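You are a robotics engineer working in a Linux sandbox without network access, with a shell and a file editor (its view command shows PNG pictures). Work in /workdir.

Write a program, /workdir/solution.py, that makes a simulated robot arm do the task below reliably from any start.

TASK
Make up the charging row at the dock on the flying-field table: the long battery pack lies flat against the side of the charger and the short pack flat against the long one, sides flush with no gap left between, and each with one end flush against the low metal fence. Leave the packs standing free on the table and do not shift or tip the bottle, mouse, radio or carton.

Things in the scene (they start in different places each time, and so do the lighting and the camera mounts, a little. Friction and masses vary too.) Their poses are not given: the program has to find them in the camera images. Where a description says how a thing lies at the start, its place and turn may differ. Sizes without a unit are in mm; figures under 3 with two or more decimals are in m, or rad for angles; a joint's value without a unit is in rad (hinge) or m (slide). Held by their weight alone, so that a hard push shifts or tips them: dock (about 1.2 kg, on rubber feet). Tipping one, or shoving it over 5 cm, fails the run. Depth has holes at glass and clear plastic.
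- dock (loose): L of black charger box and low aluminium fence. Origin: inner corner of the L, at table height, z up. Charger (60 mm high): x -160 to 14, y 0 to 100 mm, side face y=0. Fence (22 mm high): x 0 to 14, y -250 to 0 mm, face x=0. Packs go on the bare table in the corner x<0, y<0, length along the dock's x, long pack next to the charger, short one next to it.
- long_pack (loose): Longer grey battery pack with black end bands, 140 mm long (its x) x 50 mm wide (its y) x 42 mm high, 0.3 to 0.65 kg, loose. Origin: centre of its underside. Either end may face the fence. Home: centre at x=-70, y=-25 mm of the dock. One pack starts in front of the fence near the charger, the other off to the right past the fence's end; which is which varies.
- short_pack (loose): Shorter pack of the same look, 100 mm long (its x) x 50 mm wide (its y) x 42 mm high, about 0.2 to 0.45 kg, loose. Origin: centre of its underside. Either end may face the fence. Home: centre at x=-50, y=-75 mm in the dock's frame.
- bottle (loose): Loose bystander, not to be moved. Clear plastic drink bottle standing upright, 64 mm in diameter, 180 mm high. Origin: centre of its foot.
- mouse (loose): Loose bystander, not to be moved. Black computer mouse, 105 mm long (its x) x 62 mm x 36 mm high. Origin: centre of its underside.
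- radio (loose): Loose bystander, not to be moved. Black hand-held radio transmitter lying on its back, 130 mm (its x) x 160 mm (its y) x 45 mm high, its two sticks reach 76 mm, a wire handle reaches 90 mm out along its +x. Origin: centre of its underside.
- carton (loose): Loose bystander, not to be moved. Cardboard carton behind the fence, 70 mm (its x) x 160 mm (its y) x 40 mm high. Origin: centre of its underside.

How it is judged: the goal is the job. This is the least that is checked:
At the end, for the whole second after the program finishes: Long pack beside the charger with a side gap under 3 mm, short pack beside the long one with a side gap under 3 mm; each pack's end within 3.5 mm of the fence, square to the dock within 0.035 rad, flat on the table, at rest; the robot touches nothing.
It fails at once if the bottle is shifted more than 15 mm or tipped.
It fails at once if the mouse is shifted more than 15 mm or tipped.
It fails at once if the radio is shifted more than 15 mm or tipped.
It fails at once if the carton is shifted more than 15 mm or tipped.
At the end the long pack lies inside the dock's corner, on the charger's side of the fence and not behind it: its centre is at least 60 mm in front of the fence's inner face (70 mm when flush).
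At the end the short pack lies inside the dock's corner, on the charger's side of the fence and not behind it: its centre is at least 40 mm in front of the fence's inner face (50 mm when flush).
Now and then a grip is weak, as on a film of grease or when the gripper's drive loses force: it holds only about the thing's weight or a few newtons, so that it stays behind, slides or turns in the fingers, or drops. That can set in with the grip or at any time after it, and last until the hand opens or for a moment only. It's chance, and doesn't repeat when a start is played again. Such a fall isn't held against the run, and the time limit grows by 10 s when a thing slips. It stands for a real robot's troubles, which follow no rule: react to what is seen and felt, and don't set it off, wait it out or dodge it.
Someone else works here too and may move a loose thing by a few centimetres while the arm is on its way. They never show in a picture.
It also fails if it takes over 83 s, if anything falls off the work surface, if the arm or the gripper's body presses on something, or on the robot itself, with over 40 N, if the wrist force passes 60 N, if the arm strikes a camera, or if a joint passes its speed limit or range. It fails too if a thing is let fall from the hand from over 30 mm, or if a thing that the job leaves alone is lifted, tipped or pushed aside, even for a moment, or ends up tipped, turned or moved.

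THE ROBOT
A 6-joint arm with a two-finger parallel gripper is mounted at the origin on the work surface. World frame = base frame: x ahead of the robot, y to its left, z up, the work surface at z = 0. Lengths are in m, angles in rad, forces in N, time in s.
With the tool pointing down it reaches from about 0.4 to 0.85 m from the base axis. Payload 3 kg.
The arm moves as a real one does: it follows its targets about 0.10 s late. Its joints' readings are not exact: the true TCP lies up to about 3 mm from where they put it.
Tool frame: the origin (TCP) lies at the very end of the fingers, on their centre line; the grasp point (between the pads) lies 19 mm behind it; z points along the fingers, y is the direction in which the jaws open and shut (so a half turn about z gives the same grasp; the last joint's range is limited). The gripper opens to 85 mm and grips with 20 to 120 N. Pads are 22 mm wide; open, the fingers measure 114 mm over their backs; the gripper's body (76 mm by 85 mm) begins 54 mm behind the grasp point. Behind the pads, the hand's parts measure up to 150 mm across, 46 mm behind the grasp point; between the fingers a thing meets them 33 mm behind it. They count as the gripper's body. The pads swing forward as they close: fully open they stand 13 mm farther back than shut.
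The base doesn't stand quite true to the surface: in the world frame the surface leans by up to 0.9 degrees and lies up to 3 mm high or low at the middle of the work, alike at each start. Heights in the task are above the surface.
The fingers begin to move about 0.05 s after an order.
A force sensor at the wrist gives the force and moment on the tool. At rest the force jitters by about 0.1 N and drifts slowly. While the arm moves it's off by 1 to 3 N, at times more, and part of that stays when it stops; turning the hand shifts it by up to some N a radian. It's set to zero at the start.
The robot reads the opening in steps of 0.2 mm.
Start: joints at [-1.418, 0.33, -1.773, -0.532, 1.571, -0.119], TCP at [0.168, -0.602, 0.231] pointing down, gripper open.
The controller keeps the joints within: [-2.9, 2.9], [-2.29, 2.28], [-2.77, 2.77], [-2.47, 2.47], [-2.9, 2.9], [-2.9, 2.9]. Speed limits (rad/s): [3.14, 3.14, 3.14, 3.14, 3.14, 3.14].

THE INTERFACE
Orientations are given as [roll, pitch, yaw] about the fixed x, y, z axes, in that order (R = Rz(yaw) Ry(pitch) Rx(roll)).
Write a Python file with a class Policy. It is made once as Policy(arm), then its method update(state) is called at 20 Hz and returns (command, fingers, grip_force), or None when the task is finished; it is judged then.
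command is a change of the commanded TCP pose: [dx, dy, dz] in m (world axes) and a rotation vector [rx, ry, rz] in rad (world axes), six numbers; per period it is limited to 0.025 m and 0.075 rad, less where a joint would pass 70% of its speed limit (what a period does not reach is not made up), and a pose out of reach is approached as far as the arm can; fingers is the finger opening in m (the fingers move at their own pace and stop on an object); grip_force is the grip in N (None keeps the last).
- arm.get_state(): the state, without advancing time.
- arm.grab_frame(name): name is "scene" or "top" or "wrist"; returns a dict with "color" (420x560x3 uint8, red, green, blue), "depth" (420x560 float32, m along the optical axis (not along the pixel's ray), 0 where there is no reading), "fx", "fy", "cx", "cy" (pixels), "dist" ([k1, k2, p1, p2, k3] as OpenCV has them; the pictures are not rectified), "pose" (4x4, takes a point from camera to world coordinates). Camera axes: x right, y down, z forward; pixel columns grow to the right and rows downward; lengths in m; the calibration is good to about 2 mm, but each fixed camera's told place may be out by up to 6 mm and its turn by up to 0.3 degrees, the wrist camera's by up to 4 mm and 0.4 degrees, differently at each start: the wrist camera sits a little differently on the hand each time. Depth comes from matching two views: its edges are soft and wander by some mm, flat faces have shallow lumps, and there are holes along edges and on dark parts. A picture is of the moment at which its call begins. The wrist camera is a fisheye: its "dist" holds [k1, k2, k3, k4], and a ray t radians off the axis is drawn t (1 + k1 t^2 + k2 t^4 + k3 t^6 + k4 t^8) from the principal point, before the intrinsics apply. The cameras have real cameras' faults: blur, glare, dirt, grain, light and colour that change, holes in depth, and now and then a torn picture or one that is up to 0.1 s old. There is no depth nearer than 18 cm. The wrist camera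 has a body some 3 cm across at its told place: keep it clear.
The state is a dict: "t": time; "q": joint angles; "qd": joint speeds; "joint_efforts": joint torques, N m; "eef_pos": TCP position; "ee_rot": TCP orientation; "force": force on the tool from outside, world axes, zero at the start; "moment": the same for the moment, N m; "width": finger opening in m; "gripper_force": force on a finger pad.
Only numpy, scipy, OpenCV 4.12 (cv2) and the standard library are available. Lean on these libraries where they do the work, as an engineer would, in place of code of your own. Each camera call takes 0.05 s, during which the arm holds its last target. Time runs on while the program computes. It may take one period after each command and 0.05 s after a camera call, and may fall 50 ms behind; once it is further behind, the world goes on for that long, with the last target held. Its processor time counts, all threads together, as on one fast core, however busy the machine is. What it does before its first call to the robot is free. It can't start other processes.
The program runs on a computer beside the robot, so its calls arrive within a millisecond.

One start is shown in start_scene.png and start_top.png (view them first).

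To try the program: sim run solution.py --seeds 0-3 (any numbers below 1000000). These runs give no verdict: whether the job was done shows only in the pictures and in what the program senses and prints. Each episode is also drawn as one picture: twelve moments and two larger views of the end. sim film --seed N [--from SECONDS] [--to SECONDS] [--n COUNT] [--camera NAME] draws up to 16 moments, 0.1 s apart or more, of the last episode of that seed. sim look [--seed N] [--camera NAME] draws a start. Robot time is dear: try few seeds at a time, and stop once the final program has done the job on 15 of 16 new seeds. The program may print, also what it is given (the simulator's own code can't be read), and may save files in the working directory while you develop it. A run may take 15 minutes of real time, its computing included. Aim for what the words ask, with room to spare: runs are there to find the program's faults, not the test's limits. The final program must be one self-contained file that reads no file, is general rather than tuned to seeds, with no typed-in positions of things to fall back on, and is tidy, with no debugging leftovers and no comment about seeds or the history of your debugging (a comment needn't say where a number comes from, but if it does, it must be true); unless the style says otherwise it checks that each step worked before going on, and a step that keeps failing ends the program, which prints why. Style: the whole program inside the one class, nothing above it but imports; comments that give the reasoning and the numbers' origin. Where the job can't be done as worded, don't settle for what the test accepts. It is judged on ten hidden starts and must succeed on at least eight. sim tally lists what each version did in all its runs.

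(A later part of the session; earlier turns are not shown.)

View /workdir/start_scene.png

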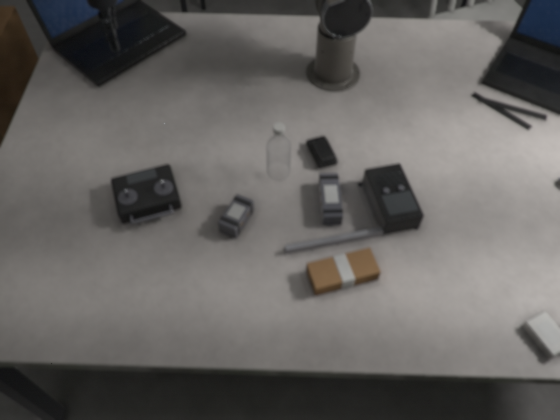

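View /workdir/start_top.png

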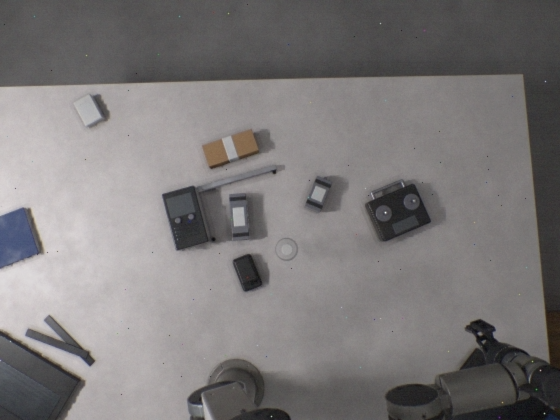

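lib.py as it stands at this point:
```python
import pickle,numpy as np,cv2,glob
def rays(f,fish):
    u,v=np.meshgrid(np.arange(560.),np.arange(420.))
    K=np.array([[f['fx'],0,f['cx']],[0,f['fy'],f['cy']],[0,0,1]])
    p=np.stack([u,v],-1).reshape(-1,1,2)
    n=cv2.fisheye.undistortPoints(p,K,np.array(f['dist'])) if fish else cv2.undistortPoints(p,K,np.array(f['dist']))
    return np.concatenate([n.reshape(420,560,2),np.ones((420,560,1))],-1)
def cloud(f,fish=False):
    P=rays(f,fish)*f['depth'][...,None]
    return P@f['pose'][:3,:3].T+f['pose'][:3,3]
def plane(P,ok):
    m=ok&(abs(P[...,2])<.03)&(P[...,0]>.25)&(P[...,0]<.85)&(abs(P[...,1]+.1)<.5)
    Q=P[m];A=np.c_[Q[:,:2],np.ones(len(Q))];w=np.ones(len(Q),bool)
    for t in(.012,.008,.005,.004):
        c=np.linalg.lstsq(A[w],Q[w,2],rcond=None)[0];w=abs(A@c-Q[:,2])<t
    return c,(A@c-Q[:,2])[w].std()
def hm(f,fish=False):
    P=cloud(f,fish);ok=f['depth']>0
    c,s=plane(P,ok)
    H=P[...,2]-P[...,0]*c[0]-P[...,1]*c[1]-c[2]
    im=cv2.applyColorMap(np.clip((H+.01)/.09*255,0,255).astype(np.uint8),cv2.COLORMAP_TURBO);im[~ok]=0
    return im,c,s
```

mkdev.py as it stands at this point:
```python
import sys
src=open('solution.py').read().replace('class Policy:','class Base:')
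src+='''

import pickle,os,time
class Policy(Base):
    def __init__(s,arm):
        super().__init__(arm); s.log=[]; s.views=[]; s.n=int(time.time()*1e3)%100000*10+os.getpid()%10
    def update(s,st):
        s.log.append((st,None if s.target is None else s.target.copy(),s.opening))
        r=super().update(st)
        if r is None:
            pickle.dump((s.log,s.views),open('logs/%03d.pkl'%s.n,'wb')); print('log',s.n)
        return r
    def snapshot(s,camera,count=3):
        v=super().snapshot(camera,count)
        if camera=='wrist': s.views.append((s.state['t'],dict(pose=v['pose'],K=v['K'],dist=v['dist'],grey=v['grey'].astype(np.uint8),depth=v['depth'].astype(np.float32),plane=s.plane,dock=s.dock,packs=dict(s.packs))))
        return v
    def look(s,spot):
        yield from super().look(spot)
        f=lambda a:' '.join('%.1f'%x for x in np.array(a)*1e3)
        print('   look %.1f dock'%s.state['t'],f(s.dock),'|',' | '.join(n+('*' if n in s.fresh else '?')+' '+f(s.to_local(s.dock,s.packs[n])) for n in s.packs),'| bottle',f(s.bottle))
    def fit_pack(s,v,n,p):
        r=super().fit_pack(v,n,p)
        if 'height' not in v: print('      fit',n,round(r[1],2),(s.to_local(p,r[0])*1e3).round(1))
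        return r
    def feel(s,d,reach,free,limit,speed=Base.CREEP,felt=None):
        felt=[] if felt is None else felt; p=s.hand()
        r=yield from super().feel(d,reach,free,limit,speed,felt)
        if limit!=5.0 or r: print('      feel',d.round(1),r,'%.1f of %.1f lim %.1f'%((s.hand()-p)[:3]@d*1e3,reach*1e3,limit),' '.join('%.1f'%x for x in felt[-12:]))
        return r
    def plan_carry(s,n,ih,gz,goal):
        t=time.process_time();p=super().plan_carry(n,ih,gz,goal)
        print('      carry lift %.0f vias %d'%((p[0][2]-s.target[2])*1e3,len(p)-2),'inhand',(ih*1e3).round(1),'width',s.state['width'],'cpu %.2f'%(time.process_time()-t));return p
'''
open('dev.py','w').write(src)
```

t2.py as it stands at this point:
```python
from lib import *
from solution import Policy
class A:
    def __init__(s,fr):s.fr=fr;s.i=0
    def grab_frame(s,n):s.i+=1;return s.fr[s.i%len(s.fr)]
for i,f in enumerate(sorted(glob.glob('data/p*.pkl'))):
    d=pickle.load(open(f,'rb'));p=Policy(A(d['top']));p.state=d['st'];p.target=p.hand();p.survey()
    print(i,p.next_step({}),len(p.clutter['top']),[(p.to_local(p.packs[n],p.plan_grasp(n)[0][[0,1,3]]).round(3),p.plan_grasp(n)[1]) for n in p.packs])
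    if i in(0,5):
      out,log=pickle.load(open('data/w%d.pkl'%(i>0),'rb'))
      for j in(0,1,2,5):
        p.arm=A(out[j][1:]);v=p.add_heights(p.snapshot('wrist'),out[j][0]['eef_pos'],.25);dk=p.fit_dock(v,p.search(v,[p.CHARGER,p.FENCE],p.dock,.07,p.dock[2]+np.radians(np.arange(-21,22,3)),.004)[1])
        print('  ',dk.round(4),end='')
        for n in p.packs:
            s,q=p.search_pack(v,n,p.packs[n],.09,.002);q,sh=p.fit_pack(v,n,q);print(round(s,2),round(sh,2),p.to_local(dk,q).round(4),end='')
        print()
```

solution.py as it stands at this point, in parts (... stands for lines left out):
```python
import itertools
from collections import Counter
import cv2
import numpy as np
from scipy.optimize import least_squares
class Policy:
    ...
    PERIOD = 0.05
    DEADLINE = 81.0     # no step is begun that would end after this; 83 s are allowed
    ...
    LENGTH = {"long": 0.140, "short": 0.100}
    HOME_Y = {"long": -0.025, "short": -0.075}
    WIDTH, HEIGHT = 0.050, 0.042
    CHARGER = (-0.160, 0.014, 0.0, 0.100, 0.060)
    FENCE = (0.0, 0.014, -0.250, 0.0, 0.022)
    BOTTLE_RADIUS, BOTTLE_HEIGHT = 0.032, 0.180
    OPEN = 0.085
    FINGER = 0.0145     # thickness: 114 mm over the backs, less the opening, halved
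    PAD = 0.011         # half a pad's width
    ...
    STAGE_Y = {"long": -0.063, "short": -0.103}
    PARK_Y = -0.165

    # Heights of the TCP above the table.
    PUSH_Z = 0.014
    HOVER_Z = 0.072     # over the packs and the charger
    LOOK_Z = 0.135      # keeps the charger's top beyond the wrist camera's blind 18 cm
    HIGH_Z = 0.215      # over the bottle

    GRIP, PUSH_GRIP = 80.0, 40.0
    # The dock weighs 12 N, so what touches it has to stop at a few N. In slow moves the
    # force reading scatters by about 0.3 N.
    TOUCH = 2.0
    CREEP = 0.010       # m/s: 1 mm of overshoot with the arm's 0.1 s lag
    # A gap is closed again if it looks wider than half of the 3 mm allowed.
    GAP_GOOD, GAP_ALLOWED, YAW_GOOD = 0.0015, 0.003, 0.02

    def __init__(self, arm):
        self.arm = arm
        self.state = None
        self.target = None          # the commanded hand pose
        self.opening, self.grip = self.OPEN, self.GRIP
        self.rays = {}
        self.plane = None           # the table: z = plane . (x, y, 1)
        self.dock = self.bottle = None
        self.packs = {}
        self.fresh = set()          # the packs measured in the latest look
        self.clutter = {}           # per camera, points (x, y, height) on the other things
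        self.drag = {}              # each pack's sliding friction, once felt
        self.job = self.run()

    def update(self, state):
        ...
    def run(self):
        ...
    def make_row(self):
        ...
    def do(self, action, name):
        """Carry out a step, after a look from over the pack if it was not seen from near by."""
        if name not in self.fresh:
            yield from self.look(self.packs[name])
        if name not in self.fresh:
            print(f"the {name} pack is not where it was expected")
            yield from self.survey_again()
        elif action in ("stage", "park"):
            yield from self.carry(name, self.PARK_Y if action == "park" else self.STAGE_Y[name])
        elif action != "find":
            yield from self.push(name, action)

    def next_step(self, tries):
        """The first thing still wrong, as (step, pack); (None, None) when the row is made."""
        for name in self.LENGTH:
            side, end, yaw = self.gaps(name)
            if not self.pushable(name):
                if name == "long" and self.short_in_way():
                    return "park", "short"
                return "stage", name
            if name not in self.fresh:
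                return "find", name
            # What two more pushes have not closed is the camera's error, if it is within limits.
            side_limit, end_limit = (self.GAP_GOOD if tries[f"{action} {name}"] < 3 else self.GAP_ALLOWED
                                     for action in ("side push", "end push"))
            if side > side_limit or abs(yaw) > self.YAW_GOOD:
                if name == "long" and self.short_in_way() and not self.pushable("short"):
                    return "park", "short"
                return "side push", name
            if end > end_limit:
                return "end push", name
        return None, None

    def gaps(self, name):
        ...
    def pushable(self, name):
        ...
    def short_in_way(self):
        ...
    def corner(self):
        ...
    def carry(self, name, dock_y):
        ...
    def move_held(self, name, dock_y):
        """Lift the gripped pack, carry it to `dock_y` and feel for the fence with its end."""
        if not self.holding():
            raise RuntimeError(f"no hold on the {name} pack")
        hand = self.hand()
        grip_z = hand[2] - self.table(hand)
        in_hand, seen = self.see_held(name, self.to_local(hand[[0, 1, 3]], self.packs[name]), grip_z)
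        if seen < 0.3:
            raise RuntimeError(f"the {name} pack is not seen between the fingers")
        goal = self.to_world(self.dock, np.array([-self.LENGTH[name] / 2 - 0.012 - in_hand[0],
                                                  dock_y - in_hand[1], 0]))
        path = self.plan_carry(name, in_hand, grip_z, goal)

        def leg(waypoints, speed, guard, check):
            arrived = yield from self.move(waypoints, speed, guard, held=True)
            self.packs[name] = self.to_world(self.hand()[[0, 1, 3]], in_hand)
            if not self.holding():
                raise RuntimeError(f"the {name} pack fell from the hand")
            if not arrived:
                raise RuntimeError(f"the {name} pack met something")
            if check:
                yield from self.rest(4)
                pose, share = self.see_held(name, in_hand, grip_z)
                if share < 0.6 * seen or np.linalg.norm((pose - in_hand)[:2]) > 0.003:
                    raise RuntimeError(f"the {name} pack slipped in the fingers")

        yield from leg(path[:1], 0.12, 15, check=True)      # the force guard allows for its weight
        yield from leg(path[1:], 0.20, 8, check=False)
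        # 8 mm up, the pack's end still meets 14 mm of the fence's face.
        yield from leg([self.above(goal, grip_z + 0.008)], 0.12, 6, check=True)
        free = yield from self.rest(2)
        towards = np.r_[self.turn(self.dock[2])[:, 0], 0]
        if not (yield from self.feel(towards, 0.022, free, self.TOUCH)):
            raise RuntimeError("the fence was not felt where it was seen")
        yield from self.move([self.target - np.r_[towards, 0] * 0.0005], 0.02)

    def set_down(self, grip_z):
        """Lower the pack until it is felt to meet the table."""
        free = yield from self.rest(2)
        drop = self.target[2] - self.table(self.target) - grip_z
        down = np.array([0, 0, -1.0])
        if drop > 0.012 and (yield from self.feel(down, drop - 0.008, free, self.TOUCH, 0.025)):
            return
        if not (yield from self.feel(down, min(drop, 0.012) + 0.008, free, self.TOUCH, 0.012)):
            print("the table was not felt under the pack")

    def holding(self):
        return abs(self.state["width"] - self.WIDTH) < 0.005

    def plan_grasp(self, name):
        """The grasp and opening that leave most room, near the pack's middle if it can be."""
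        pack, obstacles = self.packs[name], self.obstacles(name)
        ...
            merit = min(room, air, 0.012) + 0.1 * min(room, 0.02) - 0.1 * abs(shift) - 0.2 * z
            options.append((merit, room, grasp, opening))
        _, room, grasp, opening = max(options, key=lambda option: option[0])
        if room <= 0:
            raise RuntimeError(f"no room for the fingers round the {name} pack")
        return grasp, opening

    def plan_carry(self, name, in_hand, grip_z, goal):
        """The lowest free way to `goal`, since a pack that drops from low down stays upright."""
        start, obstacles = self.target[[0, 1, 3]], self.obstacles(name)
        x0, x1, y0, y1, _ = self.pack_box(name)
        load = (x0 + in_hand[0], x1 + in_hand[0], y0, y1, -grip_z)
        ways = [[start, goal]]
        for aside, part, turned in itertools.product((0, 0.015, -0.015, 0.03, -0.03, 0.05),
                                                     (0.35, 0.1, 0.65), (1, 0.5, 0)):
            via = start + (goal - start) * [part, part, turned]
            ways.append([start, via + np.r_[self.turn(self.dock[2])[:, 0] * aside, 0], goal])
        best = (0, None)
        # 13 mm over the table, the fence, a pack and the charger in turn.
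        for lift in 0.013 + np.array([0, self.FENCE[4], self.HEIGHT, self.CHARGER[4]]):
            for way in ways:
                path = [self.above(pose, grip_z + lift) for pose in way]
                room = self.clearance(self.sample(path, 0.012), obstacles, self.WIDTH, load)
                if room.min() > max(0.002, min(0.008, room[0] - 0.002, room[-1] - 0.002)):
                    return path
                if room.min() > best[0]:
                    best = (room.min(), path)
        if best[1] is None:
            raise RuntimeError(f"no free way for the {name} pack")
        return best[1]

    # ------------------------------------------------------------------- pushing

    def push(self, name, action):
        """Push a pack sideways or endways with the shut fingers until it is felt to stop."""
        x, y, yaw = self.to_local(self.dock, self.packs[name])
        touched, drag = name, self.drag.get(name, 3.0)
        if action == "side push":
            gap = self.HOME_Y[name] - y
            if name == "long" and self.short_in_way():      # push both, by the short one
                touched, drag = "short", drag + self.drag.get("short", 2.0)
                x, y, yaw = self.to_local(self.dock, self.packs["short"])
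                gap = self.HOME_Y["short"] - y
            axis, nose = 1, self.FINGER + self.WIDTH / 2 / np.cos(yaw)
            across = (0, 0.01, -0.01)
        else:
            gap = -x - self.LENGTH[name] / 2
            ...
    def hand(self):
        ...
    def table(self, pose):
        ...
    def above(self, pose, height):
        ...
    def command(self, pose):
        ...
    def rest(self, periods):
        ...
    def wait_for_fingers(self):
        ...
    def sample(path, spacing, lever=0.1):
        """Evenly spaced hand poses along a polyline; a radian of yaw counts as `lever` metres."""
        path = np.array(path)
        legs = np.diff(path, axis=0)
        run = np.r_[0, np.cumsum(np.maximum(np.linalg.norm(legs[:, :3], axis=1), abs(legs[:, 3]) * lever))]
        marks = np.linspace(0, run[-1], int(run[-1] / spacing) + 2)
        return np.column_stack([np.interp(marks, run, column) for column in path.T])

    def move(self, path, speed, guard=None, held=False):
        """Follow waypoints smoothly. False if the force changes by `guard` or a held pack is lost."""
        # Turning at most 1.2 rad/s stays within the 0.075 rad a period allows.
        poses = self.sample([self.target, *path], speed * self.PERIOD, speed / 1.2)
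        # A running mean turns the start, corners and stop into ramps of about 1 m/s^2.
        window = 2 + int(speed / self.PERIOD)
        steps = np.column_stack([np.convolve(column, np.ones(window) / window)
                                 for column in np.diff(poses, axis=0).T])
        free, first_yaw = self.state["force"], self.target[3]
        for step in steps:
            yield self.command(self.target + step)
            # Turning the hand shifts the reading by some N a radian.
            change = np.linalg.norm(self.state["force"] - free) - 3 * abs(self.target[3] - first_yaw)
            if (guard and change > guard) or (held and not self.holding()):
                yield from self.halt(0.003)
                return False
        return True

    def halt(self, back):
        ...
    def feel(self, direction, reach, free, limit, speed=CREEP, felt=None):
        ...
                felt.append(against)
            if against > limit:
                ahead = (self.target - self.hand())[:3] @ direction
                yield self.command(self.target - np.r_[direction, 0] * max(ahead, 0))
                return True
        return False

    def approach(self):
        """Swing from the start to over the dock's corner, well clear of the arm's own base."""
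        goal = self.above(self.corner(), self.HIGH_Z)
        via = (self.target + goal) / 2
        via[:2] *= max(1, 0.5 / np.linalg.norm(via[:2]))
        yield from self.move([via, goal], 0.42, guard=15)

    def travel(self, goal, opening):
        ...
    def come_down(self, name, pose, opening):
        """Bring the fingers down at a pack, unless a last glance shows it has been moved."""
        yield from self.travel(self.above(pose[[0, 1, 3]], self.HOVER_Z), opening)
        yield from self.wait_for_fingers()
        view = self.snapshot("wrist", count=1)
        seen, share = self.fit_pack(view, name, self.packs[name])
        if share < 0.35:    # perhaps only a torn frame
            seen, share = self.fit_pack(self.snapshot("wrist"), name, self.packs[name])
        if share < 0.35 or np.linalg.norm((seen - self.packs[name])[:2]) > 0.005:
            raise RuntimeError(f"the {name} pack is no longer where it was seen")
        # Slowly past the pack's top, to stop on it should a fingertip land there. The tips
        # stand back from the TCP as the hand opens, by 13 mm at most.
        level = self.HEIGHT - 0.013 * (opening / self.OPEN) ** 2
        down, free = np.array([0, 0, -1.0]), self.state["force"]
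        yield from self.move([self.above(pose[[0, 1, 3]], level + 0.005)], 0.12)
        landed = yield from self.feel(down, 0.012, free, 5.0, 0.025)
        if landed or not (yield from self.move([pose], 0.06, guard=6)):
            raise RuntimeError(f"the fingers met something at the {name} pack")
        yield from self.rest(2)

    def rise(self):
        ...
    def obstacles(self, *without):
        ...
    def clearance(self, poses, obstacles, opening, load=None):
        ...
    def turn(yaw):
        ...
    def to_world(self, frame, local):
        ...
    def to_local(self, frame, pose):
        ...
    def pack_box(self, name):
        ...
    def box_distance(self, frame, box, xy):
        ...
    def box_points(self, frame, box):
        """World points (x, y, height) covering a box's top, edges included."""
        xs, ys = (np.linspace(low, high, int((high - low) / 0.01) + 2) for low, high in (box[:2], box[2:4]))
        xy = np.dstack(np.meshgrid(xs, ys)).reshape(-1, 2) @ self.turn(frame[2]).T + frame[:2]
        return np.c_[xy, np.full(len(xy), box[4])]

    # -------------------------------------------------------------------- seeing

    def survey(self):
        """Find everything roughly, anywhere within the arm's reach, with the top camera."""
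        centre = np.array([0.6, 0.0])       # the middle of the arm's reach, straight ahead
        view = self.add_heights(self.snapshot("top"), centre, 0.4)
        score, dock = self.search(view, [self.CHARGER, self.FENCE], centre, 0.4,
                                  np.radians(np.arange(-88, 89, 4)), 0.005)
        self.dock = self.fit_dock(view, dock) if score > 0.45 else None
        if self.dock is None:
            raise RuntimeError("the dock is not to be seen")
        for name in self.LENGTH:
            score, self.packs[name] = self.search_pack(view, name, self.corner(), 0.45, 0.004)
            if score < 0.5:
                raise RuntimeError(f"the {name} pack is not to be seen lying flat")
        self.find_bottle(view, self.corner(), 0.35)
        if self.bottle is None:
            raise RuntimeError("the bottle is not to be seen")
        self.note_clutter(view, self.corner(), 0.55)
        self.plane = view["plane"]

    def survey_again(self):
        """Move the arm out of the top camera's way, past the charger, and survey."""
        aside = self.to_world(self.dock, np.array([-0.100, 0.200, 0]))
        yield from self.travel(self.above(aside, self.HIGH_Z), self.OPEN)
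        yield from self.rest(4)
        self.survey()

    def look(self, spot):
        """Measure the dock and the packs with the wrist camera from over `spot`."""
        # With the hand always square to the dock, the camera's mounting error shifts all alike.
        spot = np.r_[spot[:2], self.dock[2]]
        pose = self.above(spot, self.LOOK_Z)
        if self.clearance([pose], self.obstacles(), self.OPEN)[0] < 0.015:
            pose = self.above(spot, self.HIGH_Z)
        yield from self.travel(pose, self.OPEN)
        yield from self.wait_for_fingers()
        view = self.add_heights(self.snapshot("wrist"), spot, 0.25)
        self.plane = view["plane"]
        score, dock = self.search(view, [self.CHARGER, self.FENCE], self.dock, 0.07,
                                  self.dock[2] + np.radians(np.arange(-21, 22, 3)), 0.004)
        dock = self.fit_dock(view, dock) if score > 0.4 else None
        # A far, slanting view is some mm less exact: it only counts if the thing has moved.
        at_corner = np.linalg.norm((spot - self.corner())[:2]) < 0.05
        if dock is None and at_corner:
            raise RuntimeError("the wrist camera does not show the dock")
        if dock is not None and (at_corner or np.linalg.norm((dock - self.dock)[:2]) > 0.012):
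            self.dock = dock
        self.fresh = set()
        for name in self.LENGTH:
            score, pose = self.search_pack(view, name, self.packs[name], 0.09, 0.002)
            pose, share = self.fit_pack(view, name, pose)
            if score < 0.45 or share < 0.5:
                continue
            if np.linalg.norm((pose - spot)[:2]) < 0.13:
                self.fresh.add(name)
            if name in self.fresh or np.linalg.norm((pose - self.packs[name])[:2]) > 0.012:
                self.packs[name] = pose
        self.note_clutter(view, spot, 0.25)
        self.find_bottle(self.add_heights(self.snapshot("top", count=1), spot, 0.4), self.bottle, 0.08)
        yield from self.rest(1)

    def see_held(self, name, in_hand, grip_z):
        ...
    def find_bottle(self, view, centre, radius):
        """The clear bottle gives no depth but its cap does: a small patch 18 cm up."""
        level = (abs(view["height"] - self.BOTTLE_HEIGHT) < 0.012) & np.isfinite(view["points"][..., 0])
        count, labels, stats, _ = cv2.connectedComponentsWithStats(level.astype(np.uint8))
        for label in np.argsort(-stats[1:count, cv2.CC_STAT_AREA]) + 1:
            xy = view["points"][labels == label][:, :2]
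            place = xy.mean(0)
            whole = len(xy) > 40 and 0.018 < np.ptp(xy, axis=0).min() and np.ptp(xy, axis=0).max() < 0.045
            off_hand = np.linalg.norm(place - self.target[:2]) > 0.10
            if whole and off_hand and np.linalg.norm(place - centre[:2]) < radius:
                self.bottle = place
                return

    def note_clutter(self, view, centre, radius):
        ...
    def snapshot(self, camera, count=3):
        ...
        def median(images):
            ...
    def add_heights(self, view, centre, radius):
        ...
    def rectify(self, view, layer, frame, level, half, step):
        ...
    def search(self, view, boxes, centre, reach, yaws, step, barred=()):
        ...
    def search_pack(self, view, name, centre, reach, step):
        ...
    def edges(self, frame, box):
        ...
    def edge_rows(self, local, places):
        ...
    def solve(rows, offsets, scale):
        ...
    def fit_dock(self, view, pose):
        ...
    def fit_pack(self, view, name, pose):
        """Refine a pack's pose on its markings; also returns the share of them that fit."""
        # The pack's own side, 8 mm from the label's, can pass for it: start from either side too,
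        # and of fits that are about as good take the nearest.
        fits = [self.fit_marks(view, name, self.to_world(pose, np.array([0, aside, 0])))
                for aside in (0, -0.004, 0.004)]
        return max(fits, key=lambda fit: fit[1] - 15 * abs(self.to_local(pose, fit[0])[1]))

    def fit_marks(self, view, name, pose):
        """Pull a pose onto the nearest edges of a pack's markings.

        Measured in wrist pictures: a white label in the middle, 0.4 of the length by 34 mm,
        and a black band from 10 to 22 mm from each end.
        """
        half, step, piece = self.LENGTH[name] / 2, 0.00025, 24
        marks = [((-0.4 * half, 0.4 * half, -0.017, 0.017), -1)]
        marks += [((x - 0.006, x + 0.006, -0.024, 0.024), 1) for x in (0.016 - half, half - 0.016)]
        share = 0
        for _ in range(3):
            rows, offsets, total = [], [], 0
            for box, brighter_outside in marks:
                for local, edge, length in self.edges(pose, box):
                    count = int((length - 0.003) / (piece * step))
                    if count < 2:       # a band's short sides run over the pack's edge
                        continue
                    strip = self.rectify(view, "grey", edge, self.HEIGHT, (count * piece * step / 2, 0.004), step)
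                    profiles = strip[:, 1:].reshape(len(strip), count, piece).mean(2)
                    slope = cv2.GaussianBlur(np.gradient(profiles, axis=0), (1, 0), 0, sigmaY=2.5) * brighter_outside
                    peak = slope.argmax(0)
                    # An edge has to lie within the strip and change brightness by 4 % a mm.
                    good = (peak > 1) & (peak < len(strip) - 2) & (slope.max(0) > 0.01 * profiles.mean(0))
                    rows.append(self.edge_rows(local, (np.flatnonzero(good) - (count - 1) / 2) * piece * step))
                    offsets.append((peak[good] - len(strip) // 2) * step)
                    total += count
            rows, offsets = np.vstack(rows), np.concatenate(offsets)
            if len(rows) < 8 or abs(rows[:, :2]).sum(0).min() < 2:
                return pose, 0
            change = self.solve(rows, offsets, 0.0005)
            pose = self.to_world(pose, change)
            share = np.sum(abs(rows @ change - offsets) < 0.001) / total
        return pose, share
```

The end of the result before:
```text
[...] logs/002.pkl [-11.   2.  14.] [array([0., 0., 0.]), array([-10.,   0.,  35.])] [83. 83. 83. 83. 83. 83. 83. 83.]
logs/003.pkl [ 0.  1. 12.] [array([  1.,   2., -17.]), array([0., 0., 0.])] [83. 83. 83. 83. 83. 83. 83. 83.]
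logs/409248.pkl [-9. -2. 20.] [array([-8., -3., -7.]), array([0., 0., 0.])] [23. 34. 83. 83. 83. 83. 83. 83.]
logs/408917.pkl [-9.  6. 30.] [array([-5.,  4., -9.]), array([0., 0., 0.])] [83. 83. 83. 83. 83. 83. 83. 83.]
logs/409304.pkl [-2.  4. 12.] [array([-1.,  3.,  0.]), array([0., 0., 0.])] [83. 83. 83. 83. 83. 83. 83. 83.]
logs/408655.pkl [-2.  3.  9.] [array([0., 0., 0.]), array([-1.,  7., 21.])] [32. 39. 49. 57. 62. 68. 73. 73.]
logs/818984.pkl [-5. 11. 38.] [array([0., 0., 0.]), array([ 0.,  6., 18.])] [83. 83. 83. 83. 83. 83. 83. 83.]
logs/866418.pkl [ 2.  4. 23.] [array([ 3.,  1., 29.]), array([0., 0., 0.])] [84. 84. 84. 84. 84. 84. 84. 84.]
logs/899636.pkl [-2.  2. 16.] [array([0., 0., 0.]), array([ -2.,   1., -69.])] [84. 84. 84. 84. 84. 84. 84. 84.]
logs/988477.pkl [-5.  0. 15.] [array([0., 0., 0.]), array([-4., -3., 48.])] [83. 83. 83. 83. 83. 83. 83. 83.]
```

```bash
cd /workdir; cat > e1.py <<'E'
exec(open('ed.py').read())
rep('''    CREEP = 0.010       # m/s: 1 mm of overshoot with the arm's 0.1 s lag
''','''    CREEP = 0.008       # m/s: under 1 mm of overshoot with the arm's 0.1 s lag
    # Landing on something hard was measured to peak at about 1.2 N per mm/s; 60 N is the limit.
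    SINK = 0.030
''')
rep('''        self.job = self.run()
''','''        # Shifts of the viewpoint, tried in turn when a pack is not made out, as under glare.
        self.shifts = itertools.cycle(np.array([(0.025, 0.025, 0), (0.030, -0.020, 0), (0, 0, 0)]))
        self.shift = np.zeros(3)
        self.job = self.run()
''')
between('''        if name not in self.fresh:
            yield from self.look(self.packs[name])''','''    def next_step''','''        if name not in self.fresh:
            yield from self.look(self.packs[name])
        if name not in self.fresh or action == "find":
            self.shift = next(self.shifts)
            if name not in self.fresh:
                print(f"the {name} pack is not seen where it was expected")
                yield from self.survey_again()
        elif action in ("stage", "park"):
            yield from self.carry(name, self.PARK_Y if action == "park" else self.STAGE_Y[name])
        else:
            yield from self.push(name, action)

''')
rep('''        spot = np.r_[spot[:2], self.dock[2]]
''','''        spot = self.to_world(np.r_[spot[:2], self.dock[2]], self.shift)
''')
between('''        path = self.plan_carry(name, in_hand, grip_z, goal)
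''','''        free = yield from self.rest(2)
        towards''','''        x0, x1, y0, y1, _ = self.pack_box(name)
        load = (x0 + in_hand[0], x1 + in_hand[0], y0, y1, -grip_z)
        self.watch_bottle()
        obstacles = self.obstacles(name)
        path = self.plan_carry(obstacles, load, goal)

        def failing():
            """Lost, or with the pad force sagging and bare table below to put the pack on."""
            below = [self.above(self.target[[0, 1, 3]], grip_z)]
            return not self.holding() or (self.state["gripper_force"] < 0.75 * self.GRIP
                                          and self.clearance(below, obstacles, self.WIDTH, load)[0] > 0.008)

        def carry_to(waypoints, speed, guard):
            arrived = yield from self.move(waypoints, speed, guard, failing)
            self.packs[name] = self.to_world(self.target[[0, 1, 3]], in_hand)
            if not self.holding():
                raise RuntimeError(f"the {name} pack fell from the hand")
            if not arrived:
                raise RuntimeError(f"the {name} pack is slipping or has met something")

        def check_grip():
            yield from self.rest(4)
            pose, share = self.see_held(name, in_hand, grip_z)
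            if not self.holding() or share < 0.6 * seen or np.linalg.norm((pose - in_hand)[:2]) > 0.003:
                raise RuntimeError(f"the {name} pack slipped in the fingers")

        # The grip proves itself just off the table; this force guard allows for the weight.
        yield from carry_to([self.above(self.target[[0, 1, 3]], grip_z + self.LIFT)], 0.08, 15)
        yield from check_grip()
        if path[0][2] > self.target[2] + 0.001:
            yield from carry_to(path[:1], 0.12, 8)
        yield from carry_to(path[1:], 0.20, 8)
        # 8 mm up, the pack's end still meets 14 mm of the fence's face.
        if not (yield from self.sink(grip_z + 0.008)):
            raise RuntimeError(f"the {name} pack came down on something")
        yield from check_grip()
''')
between('''        free = yield from self.rest(2)
        drop =''','''    def holding''','''        if not (yield from self.sink(grip_z + 0.008)):
            return
        free = yield from self.rest(2)
        if not (yield from self.feel(np.array([0, 0, -1.0]), 0.016, free, self.TOUCH, 0.012)):
            print("the table was not felt under the pack")

''')
between('''    def plan_carry''','''        ways = [[start''','''    def plan_carry(self, obstacles, load, goal):
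        """The lowest free way to `goal`, since a pack that drops from low down stays upright."""
        start, grip_z = self.target[[0, 1, 3]], -load[4]
''')
rep('''        # 13 mm over the table, the fence, a pack and the charger in turn.
        for lift in 0.013 + np''','''        # Just over the table, the fence, a pack and the charger in turn.
        for lift in self.LIFT + np''')
rep('"no free way for the {name} pack")','"no free way for the pack")');rep('(f"no free way','("no free way')
rep('''    HIGH_Z = 0.215      # over the bottle
''','''    HIGH_Z = 0.215      # over the bottle
    LIFT = 0.013        # air under a carried pack
''')
rep('''guard=None, held=False):
        """Follow waypoints smoothly. False if the force changes by `guard` or a held pack is lost."""''','''guard=None, failing=None):
        """Follow waypoints smoothly. False if the force changes by `guard`, or once `failing()`."""''')
between('''            if (guard and change''','''    def feel''','''            if failing and failing():
                return False
            if guard and change > guard:
                # The target runs ahead of the arm: take it back to 3 mm behind.
                ahead = self.target - self.hand()
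                back = self.hand() - ahead * 0.003 / max(np.linalg.norm(ahead[:3]), 0.003)
                for pose in self.sample([self.target, back], 0.02, 0.3)[1:]:
                    yield self.command(pose)
                return False
        return True

''')
rep('''    def approach(self):''','''    def sink(self, height):
        """Go straight down to `height`, slowly enough to land safely; False if it does land."""
        drop = self.target[2] - self.table(self.target) - height
        if drop < 0.001:
            return True
        free = yield from self.rest(3)
        return not (yield from self.feel(np.array([0, 0, -1.0]), drop, free, 5.0, self.SINK))

    def approach(self):''')
between("        # Slowly past the pack's top",'''            raise RuntimeError(f"the fingers met''','''        if not (yield from self.sink(pose[2] - self.table(pose))):
''')
between('''        view = self.snapshot("wrist", count=1)
        seen, share''','''            raise RuntimeError(f"the {name} pack is no longer''','''        seen, share = self.fit_pack(self.snapshot("wrist"), name, self.packs[name])
        if share < 0.5 or np.linalg.norm((seen - self.packs[name])[:2]) > 0.007:
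            self.shift = next(self.shifts)
''')
rep("            self.shift = next(self.shifts)\n            raise","            raise")
between('''        # The pack's own side, 8 mm''','''    def fit_marks''','''        # The pack's own side, 8 mm from the label's, can pass for it: start from all round too,
        # and of fits that are about as good take the nearest.
        fits = [self.fit_marks(view, name, self.to_world(pose, np.array([dx, dy, 0])))
                for dx, dy in ((0, 0), (0, -0.004), (0, 0.004), (-0.004, 0), (0.004, 0))]
        return max(fits, key=lambda fit: fit[1] - 15 * np.linalg.norm((fit[0] - pose)[:2]))

''')
between('''    def survey(self):''','''    def survey_again''','''    def survey(self):
        """Find everything roughly, anywhere in the arm's reach, with a fixed camera."""
        for camera in ("top", "top", "scene"):
            missing = self.survey_from(camera)
            if missing is None:
                return
        raise RuntimeError(f"the fixed cameras do not show the {missing}")

    def survey_from(self, camera):
        """Returns the first thing that was not found, or None."""
        centre = np.array([0.6, 0.0])       # the middle of the arm's reach, straight ahead
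        view = self.add_heights(self.snapshot(camera), centre, 0.4)
        score, dock = self.search(view, [self.CHARGER, self.FENCE], centre, 0.4,
                                  np.radians(np.arange(-88, 89, 4)), 0.005)
        dock = self.fit_dock(view, dock) if score > 0.45 else None
        if dock is None:
            return "dock"
        self.dock = dock
        for name in self.LENGTH:
            score, pose = self.search_pack(view, name, self.corner(), 0.45, 0.004)
            if score < 0.5:
                return f"{name} pack lying flat"
            self.packs[name] = pose
        self.find_bottle(view, self.corner(), 0.35)
        if self.bottle is None:
            return "bottle"
        self.clutter = {}
        self.note_clutter(view, self.corner(), 0.55)
        self.plane = view["plane"]
        return None

''')
rep('''        self.find_bottle(self.add_heights(self.snapshot("top", count=1), spot, 0.4), self.bottle, 0.08)
        yield from self.rest(1)
''','''        self.watch_bottle()
        yield from self.rest(1)

    def watch_bottle(self):
        """Follow the bottle, should someone move it, whenever the top camera sees past the arm."""
        self.find_bottle(self.add_heights(self.snapshot("top", count=1), self.bottle, 0.4), self.bottle, 0.08)
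''')
open('solution.py','w').write(s)
s=open('mkdev.py').read()
between("    def plan_carry","'''\nopen",'''    def plan_carry(s,o,l,goal):
        p=super().plan_carry(o,l,goal)
        print('      carry lift %.0f vias %d load %.0f room %.0f'%((p[0][2]-s.target[2])*1e3,len(p)-2,(l[0]+l[1])*500,1e3*s.clearance(s.sample(p,.012),o,.05,l).min()));return p
''')
rep("        if r is None:\n","        if len(s.log)==1: s.first=s.arm.grab_frame('scene')['color']\n        if r is None:\n            cv2.imwrite('logs/%d.png'%s.n,np.hstack([s.first,s.arm.grab_frame('scene')['color']])[...,::-1])\n")
open('mkdev.py','w').write(s)
E
python3 e1.py; python3 mkdev.py; cat > t2.py <<'E'
from lib import *
from solution import Policy
class A:
    def __init__(s,fr):s.fr=fr;s.i=0
    def grab_frame(s,n):s.i+=1;return s.fr[n][s.i%3]
for i,f in enumerate(sorted(glob.glob('data/p*.pkl'))):
  d=pickle.load(open(f,'rb'))
  for cam in('top','scene'):
    p=Policy(A(d));p.state=d['st'];p.target=p.hand();r=p.survey_from(cam)
    if r: print(i,cam,r);continue
    v=p.add_heights(p.snapshot(cam),p.corner(),.4);out=[]
    for n in p.packs:
        bar=[(p.dock,(0.014,.3,-.27,.1))]+([(p.packs['long'],p.pack_box('long'))] if n=='short' else [])
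        Y=np.radians(np.arange(-90,90,4))
        a=p.search(v,[p.pack_box(n)],p.corner(),.45,Y,.004,bar)[0];b,q=p.search(v,[p.pack_box(n)],p.corner(),.45,Y,.004,bar+[(p.packs[n],p.pack_box(n))])
        out+=[n,round(a,2),round(b,2),p.to_local(p.dock,q)[:2].round(2)]
    print(i,cam,p.dock.round(3),p.bottle.round(3),len(p.clutter[cam]),*out)
E
python3 t2.py
```

```text
0 top [ 0.56   0.169 -0.111] [0.292 0.007] 555 long 0.72 0.58 [-0.23 -0.5 ] short 0.78 0.54 [-0.26 -0.07]
0 scene bottle
1 top [ 0.649  0.071 -0.089] [ 0.404 -0.085] 518 long 0.72 0.59 [-0.18 -0.49] short 0.69 0.47 [-0.17 -0.49]
1 scene bottle
2 top [ 0.672  0.201 -0.083] [0.424 0.021] 613 long 0.8 0.59 [-0.11 -0.08] short 0.82 0.43 [-0.22 -0.49]
2 scene bottle
3 top [0.654 0.205 0.111] [ 0.442 -0.007] 590 long 0.74 0.62 [-0.11 -0.1 ] short 0.83 0.47 [-0.17 -0.5 ]
3 scene bottle
4 top [0.658 0.268 0.266] [0.489 0.01 ] 616 long 0.74 0.57 [-0.13 -0.1 ] short 0.79 0.45 [-0.25 -0.5 ]
4 scene [0.665 0.265 0.27 ] [0.5   0.004] 571 long 0.79 0.54 [-0.11 -0.1 ] short 0.76 0.57 [-0.28 -0.07]
5 top [ 0.652  0.162 -0.006] [ 0.425 -0.019] 544 long 0.75 0.59 [-0.15 -0.31] short 0.81 0.48 [-0.29 -0.03]
5 scene bottle
6 top [0.616 0.213 0.037] [0.396 0.02 ] 508 long 0.81 0.57 [-0.24 -0.51] short 0.73 0.45 [-0.23 -0.52]
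6 scene bottle
7 top [ 0.569  0.158 -0.02 ] [ 0.324 -0.035] 489 long 0.74 0.6 [-0.22 -0.5 ] short 0.82 0.5 [-0.26 -0.04]
7 scene bottle
```

```bash
cd /workdir; sed -i 's/len(xy) > 40 and 0.018 </len(xy) > 20 and 0.012 </' solution.py; python3 t2.py | cut -c1-70; python3 mkdev.py
cat > inj.py <<'E'
s=open('dev.py').read().replace('class Policy(Base):','class Dev(Base):')
s+='''
class Policy(Dev):
    """Fault injection: a wrong belief stands in for a thing that was moved; an opened hand for a drop."""
    done=0; carries=0; drop=None
    def carry(s,n,y):
        s.carries+=1
        if s.carries==1:
            print('INJECT pack moved'); s.packs[n]=s.to_world(s.packs[n],np.array([.015,.025,0]))
        yield from super().carry(n,y)
    def plan_carry(s,o,l,goal):
        if s.carries==MODE:
            if MODE==2:
                print('INJECT dock moved'); goal[:2]+=s.turn(s.dock[2])@[.025,.01]
            else:
                print('INJECT drop'); s.drop=s.state['t']+2.0
        return super().plan_carry(o,l,goal)
    def update(s,st):
        if s.drop and st['t']>s.drop: s.opening=.07; s.drop=None; print('dropped at',s.to_local(s.dock,s.hand()[[0,1,3]]),s.hand()[2])
        return super().update(st)
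'''
for m in(2,3): open('inj%d.py'%m,'w').write(s.replace('MODE',str(m)))
E
python3 inj.py; sim run inj2.py --seeds 9 | cut -c1-150; sim run inj3.py --seeds 12 | cut -c1-150
```

```text
0 top [ 0.56   0.169 -0.111] [0.292 0.007] 555 long 0.72 0.58 [-0.23 -
0 scene [ 0.555  0.167 -0.111] [0.291 0.008] 565 long 0.65 0.55 [-0.1 
1 top [ 0.649  0.071 -0.089] [ 0.404 -0.085] 518 long 0.72 0.59 [-0.18
1 scene [ 0.647  0.076 -0.084] [ 0.407 -0.086] 571 long 0.77 0.58 [-0.
2 top [ 0.672  0.201 -0.083] [0.424 0.021] 613 long 0.8 0.59 [-0.11 -0
2 scene [ 0.665  0.207 -0.077] [0.426 0.026] 556 long 0.78 0.6 [-0.09 
3 top [0.654 0.205 0.111] [ 0.442 -0.007] 590 long 0.74 0.62 [-0.11 -0
3 scene [0.655 0.212 0.113] [ 0.448 -0.006] 554 long 0.72 0.61 [-0.12 
4 top [0.658 0.268 0.266] [0.489 0.01 ] 616 long 0.74 0.57 [-0.13 -0.1
4 scene [0.665 0.265 0.27 ] [0.5   0.004] 571 long 0.79 0.54 [-0.11 -0
5 top [ 0.652  0.162 -0.006] [ 0.425 -0.019] 544 long 0.75 0.59 [-0.15
5 scene [0.65  0.159 0.019] [ 0.429 -0.025] 543 long 0.77 0.53 [-0.15 
6 top [0.616 0.213 0.037] [0.396 0.02 ] 508 long 0.81 0.57 [-0.24 -0.5
6 scene [0.618 0.215 0.028] [0.408 0.025] 586 long 0.77 0.58 [-0.12 -0
7 top [ 0.569  0.158 -0.02 ] [ 0.324 -0.035] 489 long 0.74 0.6 [-0.22 
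7 scene [ 0.566  0.161 -0.035] [ 0.331 -0.028] 540 long 0.81 0.59 [-0.
seed 9: ran (41.03 s, 2.33 s of it while the program computed)
  peaks (forces smoothed over 0.04 s; joint_speed as a share of its limit): {'wrist_N': 20.72, 'joint_speed': 0.39}
  printed:
       look 4.0 dock 646.9 185.9 207.2 | long* -104.9 -82.3 379.3 | short? -151.7 -342.9 -800.6 | bottle 465.1 -32.3
      4.0 s: stage long
    INJECT pack moved
          fit long 0.19 [-4.3 -0.5 13.1]
      4.9 s: the long pack is no longer where it was seen
       look 6.2 dock 647.6 185.6 207.8 | long* -104.8 -82.3 378.3 | short? -152.5 -342.3 -801.3 | bottle 465.2 -32.4
      6.2 s: stage long
          fit long 0.83 [ 0.9  0.6 -3.7]
          fit long 0.83 [ 0.7 -2.7 13.6]
    INJECT dock moved
          carry lift 35 vias 0 load 2 room 11
          fit long 0.85 [ 0.  -0.   5.5]
          feel [ 0.  0. -1.] True 18.8 of 27.0 lim 5.0 0.6 0.6 -0.5 -1.5 -0.9 -0.3 -0.3 0.0 -0.3 -0.1 2.2 8.8
          feel [ 0.  0. -1.] True 1.4 of 12.6 lim 5.0 0.0 0.1 3.0 7.5
     12.7 s: the long pack came down on something
       look 14.3 dock 647.0 185.6 207.4 | long? -56.4 -53.2 14.1 | short? -151.8 -342.6 -800.8 | bottle 465.1 -32.4
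     14.3 s: stage long
       look 15.4 dock 647.0 185.6 207.4 | long? -56.4 -53.2 14.1 | short? -151.8 -342.6 -800.8 | bottle 465.3 -32.7
    the long pack is not seen where it was expected
       look 18.9 dock 647.6 185.8 207.7 | long? -198.4 -484.9 106.5 | short? -152.2 -343.3 -731.3 | bottle 465.2 -32.5
     18.9 s: stage long
       look 21.2 dock 647.6 185.8 207.7 | long? -198.4 -484.9 106.5 | short* -158.1 -345.2 -695.3 | bottle 465.2 -32.6
    the long pack is not seen where it was expected
       look 26.2 dock 647.2 185.5 207.6 | long? -198.7 -484.2 106.5 | short? -152.5 -342.7 -731.2 | bottle 465.2 -32.3
     26.2 s: stage long
       look 28.5 dock 647.2 185.5 207.6 | long? -198.7 -484.2 106.5 | short? -152.5 -342.7 -731.2 | bottle 465.5 -32.7
    the long pack is not seen where it was expected
       look 33.6 dock 647.1 185.9 207.4 | long? -202.6 -484.0 176.6 | short? -148.6 -344.1 -731.0 | bottle 465.4 -32.9
     33.6 s: stage long
       look 36.0 dock 647.1 185.9 207.4 | long? -202.6 -484.0 176.6 | short? -148.6 -344.1 -731.0 | bottle 465.1 -32.2
    the long pack is not seen where it was expected
    stopped at 39.1 s: 'stage long' keeps failing
    log 562152
seed 9 drawn, picture: /workdir/pics/film_26_9.png
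1 run
seed 12: ran (57.53 s, 1.57 s of it while the program computed)
  peaks (forces smoothed over 0.04 s; joint_speed as a share of its limit): {'wrist_N': 13.94, 'joint_speed': 0.3}
  printed:
       look 4.0 dock 689.1 126.6 -34.2 | long? -98.9 -324.0 -349.8 | short* -111.9 -103.9 71.7 | bottle 438.5 -62.3
      4.0 s: park short
    INJECT pack moved
          fit short 0 [0. 0. 0.]
      4.7 s: the short pack is no longer where it was seen
       look 6.0 dock 689.8 126.6 -35.5 | long? -99.2 -324.2 -348.5 | short* -111.9 -104.0 68.5 | bottle 438.6 -62.3
      6.0 s: park short
          fit short 1.0 [-0.9 -0.3  7.4]
          fit short 0.96 [-0.4 -1.2  1.3]
          carry lift 14 vias 0 load -1 room 12
          fit short 0.96 [-0.2 -0.1  1.8]
          fit short 0.94 [ 0.3 -0.1 -2.5]
          feel [ 1. -0.  0.] True 10.8 of 22.0 lim 2.0 0.2 0.1 0.1 0.3 0.2 0.2 0.1 0.1 -0.1 -0.1 0.2 3.6
          feel [ 0.  0. -1.] True 7.8 of 16.0 lim 2.0 -0.3 0.0 0.2 0.4 0.8 1.1 1.1 0.7 0.4 0.2 0.1 9.0
       look 16.3 dock 689.5 126.8 -32.7 | long? -99.8 -324.1 -351.3 | short* -49.9 -163.4 -4.1 | bottle 438.5 -62.3
     16.3 s: stage long
       look 18.0 dock 689.5 126.8 -32.7 | long* -99.7 -323.8 -344.9 | short? -49.9 -163.4 -4.1 | bottle 438.4 -61.9
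          fit long 1.0 [-0.8 -0.7  0.3]
          fit long 0.8 [ 0.  -1.4  2.2]
    INJECT drop
          carry lift 56 vias 0 load -0 room 37
          fit long 0.76 [-0.1 -0.1 -0.4]
    dropped at [-0.0960242  -0.25862947 -0.25913498] 0.07310189576559777
     23.9 s: the long pack fell from the hand
       look 25.6 dock 689.9 126.9 -32.2 | long? -111.2 -216.4 -123.1 | short* -50.6 -162.2 -25.7 | bottle 438.5 -62.3
     25.6 s: stage long
       look 26.9 dock 689.9 126.9 -32.2 | long* -113.0 -216.0 -121.7 | short* -52.3 -161.8 -22.6 | bottle 438.5 -62.3
          fit long 1.0 [-0.2 -0.4 -1.5]
          fit long 0.96 [ 0.4 -1.1 -4.2]
          carry lift 56 vias 0 load 20 room 20
          fit long 0.96 [-0.1 -0.1 -4.7]
          fit long 0.96 [ 0.  -0.1 -3.9]
          feel [ 1. -0.  0.] True 12.3 of 22.0 lim 2.0 0.5 0.3 0.5 0.4 0.3 0.4 0.4 0.4 0.4 0.3 0.2 4.3
          feel [ 0.  0. -1.] True 10.2 of 16.0 lim 2.0 -0.3 -0.5 -0.5 -0.3 -0.7 -0.8 -0.7 -0.6 -0.5 -0.5 -0.8 10.6
       look 39.8 dock 689.8 126.5 -33.2 | long* -70.2 -61.3 1.7 | short* -50.5 -162.2 -24.8 | bottle 438.5 -62.3
     39.8 s: side push long
          fit long 0.81 [-0.5 -0.7  2.1]
          feel [0.1 1.  0. ] False 33.1 of 36.3 lim 9.0 -0.1 1.4 1.6 0.8 0.6 1.2 0.9 1.6 1.5 1.3 1.3 1.3
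          feel [0.1 1.  0. ] True 12.5 of 23.0 lim 3.8 1.1 1.3 1.3 1.3 1.3 1.3 1.1 1.1 1.1 1.3 1.9 6.9
       look 47.2 dock 689.7 127.4 -32.1 | long* -70.4 -25.9 -0.2 | short* -50.7 -163.0 -22.7 | bottle 438.5 -62.4
     47.2 s: side push short
          fit short 1.0 [-2.5 -0.7  5. ]
          feel [0.1 1.  0. ] False 84.7 of 88.2 lim 9.0 0.8 0.9 0.7 0.5 0.6 0.9 0.8 0.5 1.2 1.0 1.0 0.8
          feel [0.1 1.  0. ] True 11.4 of 23.0 lim 3.5 0.9 0.9 0.8 0.8 0.7 0.7 0.9 0.7 0.9 1.0 0.6 4.0
       look 56.2 dock 689.8 128.0 -32.3 | long* -70.4 -26.1 0.7 | short* -50.0 -76.1 5.3 | bottle 438.4 -62.4
    long pack: side gap 1.2 mm, end gap 0.4 mm, turn 0.001 rad
    short pack: side gap 0.2 mm, end gap 0.1 mm, turn 0.005 rad
    row made at 56.2 s
    log 103705
seed 12 drawn, picture: /workdir/pics/film_27_12.png
1 run
```

```bash
cd /workdir; cat > e1.py <<'E'
exec(open('ed.py').read())
rep('''        if not (yield from self.sink(grip_z + 0.008)):
            raise RuntimeError(f"the {name} pack came down on something")
        yield from check_grip()
''','''        landed = not (yield from self.sink(grip_z + 0.008))
        yield from check_grip()
        if landed:      # let go here, it would lie propped up: take it back to the bare table
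            yield from carry_to(path[-1:], 0.08, 30)
            yield from carry_to(path[-2::-1], 0.20, 8)
            raise RuntimeError(f"the {name} pack came down on something")
''')
open('solution.py','w').write(s)
E
python3 e1.py; python3 mkdev.py
cat > inj.py <<'E'
s=open('dev.py').read().replace('class Policy(Base):','class Dev(Base):')
s+='''
class Policy(Dev):
    done=False
    def carry(s,n,y):
        s.name=n; yield from super().carry(n,y)
    def plan_carry(s,o,l,goal):
        p=super().plan_carry(o,l,goal)
        if s.name=='long' and not s.done:
            s.done=True; print('INJECT dock moved'); p[-1][:2]+=s.turn(s.dock[2])@[.025,.018]
        return p
'''
open('inj2.py','w').write(s)
E
python3 inj.py; sim run inj2.py --seeds 9-10 | grep -vE "^ +(fit)"| cut -c1-150
```

```text
seed 9: ran (49.85 s, 1.2 s of it while the program computed)
  peaks (forces smoothed over 0.04 s; joint_speed as a share of its limit): {'wrist_N': 11.47, 'joint_speed': 0.4}
  printed:
       look 4.0 dock 646.9 185.9 207.2 | long* -104.9 -82.3 379.3 | short? -151.7 -342.9 -800.6 | bottle 465.2 -33.2
      4.0 s: stage long
          carry lift 13 vias 0 load 2 room 12
    INJECT dock moved
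          feel [1.  0.2 0. ] True 0.4 of 22.0 lim 2.0 1.1 2.2
          feel [ 0.  0. -1.] True 9.5 of 16.0 lim 2.0 0.9 0.8 0.5 0.7 0.4 0.4 0.6 0.6 0.2 0.3 0.6 12.8
       look 12.8 dock 659.0 193.2 248.6 | long* -72.1 -45.9 -36.3 | short? -179.2 -340.4 -842.0 | bottle 465.1 -32.4
     12.8 s: side push long
          feel [-0.2  1.   0. ] False 16.5 of 21.3 lim 9.0 -0.0 -0.1 -0.1 0.4 0.2 0.3 -0.2 -0.3 4.2 0.9 1.2
          feel [-0.2  1.   0. ] True 16.8 of 23.0 lim 3.4 1.0 0.7 0.7 0.7 0.7 0.7 0.6 0.8 0.7 0.7 2.2 6.1
       look 20.3 dock 659.0 193.6 248.5 | long* -72.2 -24.7 4.7 | short? -179.3 -340.8 -841.9 | bottle 465.1 -32.3
     20.3 s: end push long
          feel [1.  0.2 0. ] True 14.3 of 25.3 lim 3.4 0.1 -0.0 -0.1 -0.1 -0.1 1.2 0.8 1.0 1.2 1.2 1.5 7.1
       look 27.0 dock 659.9 193.6 248.6 | long* -69.9 -24.8 -5.4 | short? -180.2 -340.6 -842.0 | bottle 465.6 -32.9
     27.0 s: stage short
       look 28.9 dock 659.9 193.6 248.6 | long? -69.9 -24.8 -5.4 | short* -184.2 -342.7 -735.8 | bottle 465.1 -32.3
          carry lift 14 vias 0 load -2 room 11
          feel [1.  0.2 0. ] True 11.2 of 22.0 lim 2.0 -0.5 -0.3 -0.1 -0.5 -0.1 -0.1 -0.2 -0.2 -0.5 -0.2 -0.3 3.5
          feel [ 0.  0. -1.] True 10.7 of 16.0 lim 2.0 0.4 0.4 0.2 0.3 -0.2 -0.5 -0.6 -0.8 -0.6 -0.7 -0.8 11.2
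       look 40.8 dock 659.6 194.3 250.4 | long* -70.1 -25.0 0.2 | short* -50.0 -102.0 -0.9 | bottle 465.2 -33.4
     40.8 s: side push short
          feel [-0.2  1.   0. ] False 22.5 of 27.0 lim 9.0 -0.1 0.6 0.2 0.3 0.1 0.6 0.0 1.5 1.2 1.3 1.0 1.0
          feel [-0.2  1.   0. ] True 15.3 of 23.0 lim 3.7 0.5 0.8 0.6 0.9 0.8 0.7 0.8 0.7 0.4 0.4 2.5 5.8
       look 48.5 dock 659.5 194.6 250.9 | long* -70.1 -24.7 -3.3 | short* -50.7 -74.6 -0.3 | bottle 465.1 -32.4
    long pack: side gap -0.1 mm, end gap 0.2 mm, turn -0.003 rad
    short pack: side gap 0.0 mm, end gap 0.7 mm, turn -0.000 rad
    row made at 48.5 s
    log 19419
seed 10: ran (64.67 s, 1.47 s of it while the program computed)
  peaks (forces smoothed over 0.04 s; joint_speed as a share of its limit): {'wrist_N': 16.34, 'joint_speed': 0.33}
  printed:
       look 3.5 dock 569.8 24.6 -41.2 | long? -132.0 -316.8 285.6 | short* -108.3 -105.4 -255.9 | bottle 335.0 -152.9
      3.5 s: park short
          carry lift 14 vias 0 load -0 room 12
          feel [ 1. -0.  0.] True 11.4 of 22.0 lim 2.0 0.3 0.4 0.2 -0.1 0.1 0.2 0.2 0.2 0.2 0.4 0.2 2.5
          feel [ 0.  0. -1.] True 8.1 of 16.0 lim 2.0 -0.5 -0.4 -0.5 -0.6 -0.6 -0.5 -0.4 -0.5 -0.5 -0.5 -0.5 10.9
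       look 13.9 dock 570.2 24.4 -40.3 | long? -132.7 -316.5 284.6 | short* -50.1 -161.8 5.5 | bottle 334.9 -153.0
     13.9 s: stage long
       look 15.6 dock 570.2 24.4 -40.3 | long* -130.7 -317.1 306.1 | short? -50.1 -161.8 5.5 | bottle 335.1 -152.9
          carry lift 56 vias 1 load -2 room 14
    INJECT dock moved
          feel [ 0.  0. -1.] True 38.9 of 47.0 lim 5.0 -0.2 0.1 0.1 0.0 -0.2 -0.1 0.0 0.1 0.0 -0.1 2.9 15.5
          feel [ 0.  0. -1.] True 7.3 of 16.0 lim 2.0 0.7 0.5 0.3 0.5 0.6 0.5 0.7 0.6 0.4 0.2 0.5 10.8
     29.4 s: the long pack came down on something
       look 31.9 dock 570.0 25.1 -40.1 | long? -132.4 -316.8 312.7 | short* -50.0 -162.1 4.6 | bottle 335.0 -152.9
     31.9 s: stage long
       look 33.6 dock 570.0 25.1 -40.1 | long* -130.9 -315.6 310.7 | short? -50.0 -162.1 4.6 | bottle 334.9 -152.9
          carry lift 56 vias 1 load -1 room 13
          feel [ 1. -0.  0.] True 13.9 of 22.0 lim 2.0 -0.1 0.2 0.0 0.1 0.2 0.1 -0.3 -0.4 -0.4 -0.3 -0.2 3.2
          feel [ 0.  0. -1.] True 10.0 of 16.0 lim 2.0 0.4 0.4 0.3 0.0 0.1 0.2 -0.1 0.2 0.2 0.1 0.5 14.4
       look 47.3 dock 570.1 23.9 -41.3 | long* -70.5 -60.3 6.2 | short* -50.2 -161.8 4.8 | bottle 335.1 -152.9
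     47.3 s: side push long
          feel [0.1 1.  0. ] False 31.5 of 35.4 lim 9.0 0.6 1.3 2.3 2.2 1.6 2.2 2.0 2.2 2.1 1.9 1.7 1.5
          feel [0.1 1.  0. ] True 11.5 of 23.0 lim 4.4 1.9 1.9 1.8 2.0 1.9 1.9 1.8 1.8 2.0 2.1 2.1 5.5
       look 54.5 dock 570.3 24.5 -40.4 | long* -71.1 -24.7 -1.4 | short* -50.3 -162.1 6.4 | bottle 334.8 -153.0
     54.5 s: side push short
          feel [0.1 1.  0. ] False 83.3 of 87.2 lim 9.0 0.1 0.4 0.9 0.5 0.9 0.8 0.7 0.2 0.6 0.8 0.5 0.4
          feel [0.1 1.  0. ] True 10.4 of 23.0 lim 3.0 0.6 0.5 0.3 0.5 0.4 0.3 0.2 0.3 0.6 0.7 0.4 3.7
       look 63.3 dock 570.4 25.1 -39.6 | long* -71.2 -24.6 -3.4 | short* -49.9 -74.4 -1.0 | bottle 334.9 -152.9
    long pack: side gap -0.1 mm, end gap 1.3 mm, turn -0.003 rad
    short pack: side gap -0.1 mm, end gap -0.1 mm, turn -0.001 rad
    row made at 63.3 s
    log 18480
seed 9 drawn, picture: /workdir/pics/film_29_9.png
seed 10 drawn, picture: /workdir/pics/film_29_10.png
2 run
```

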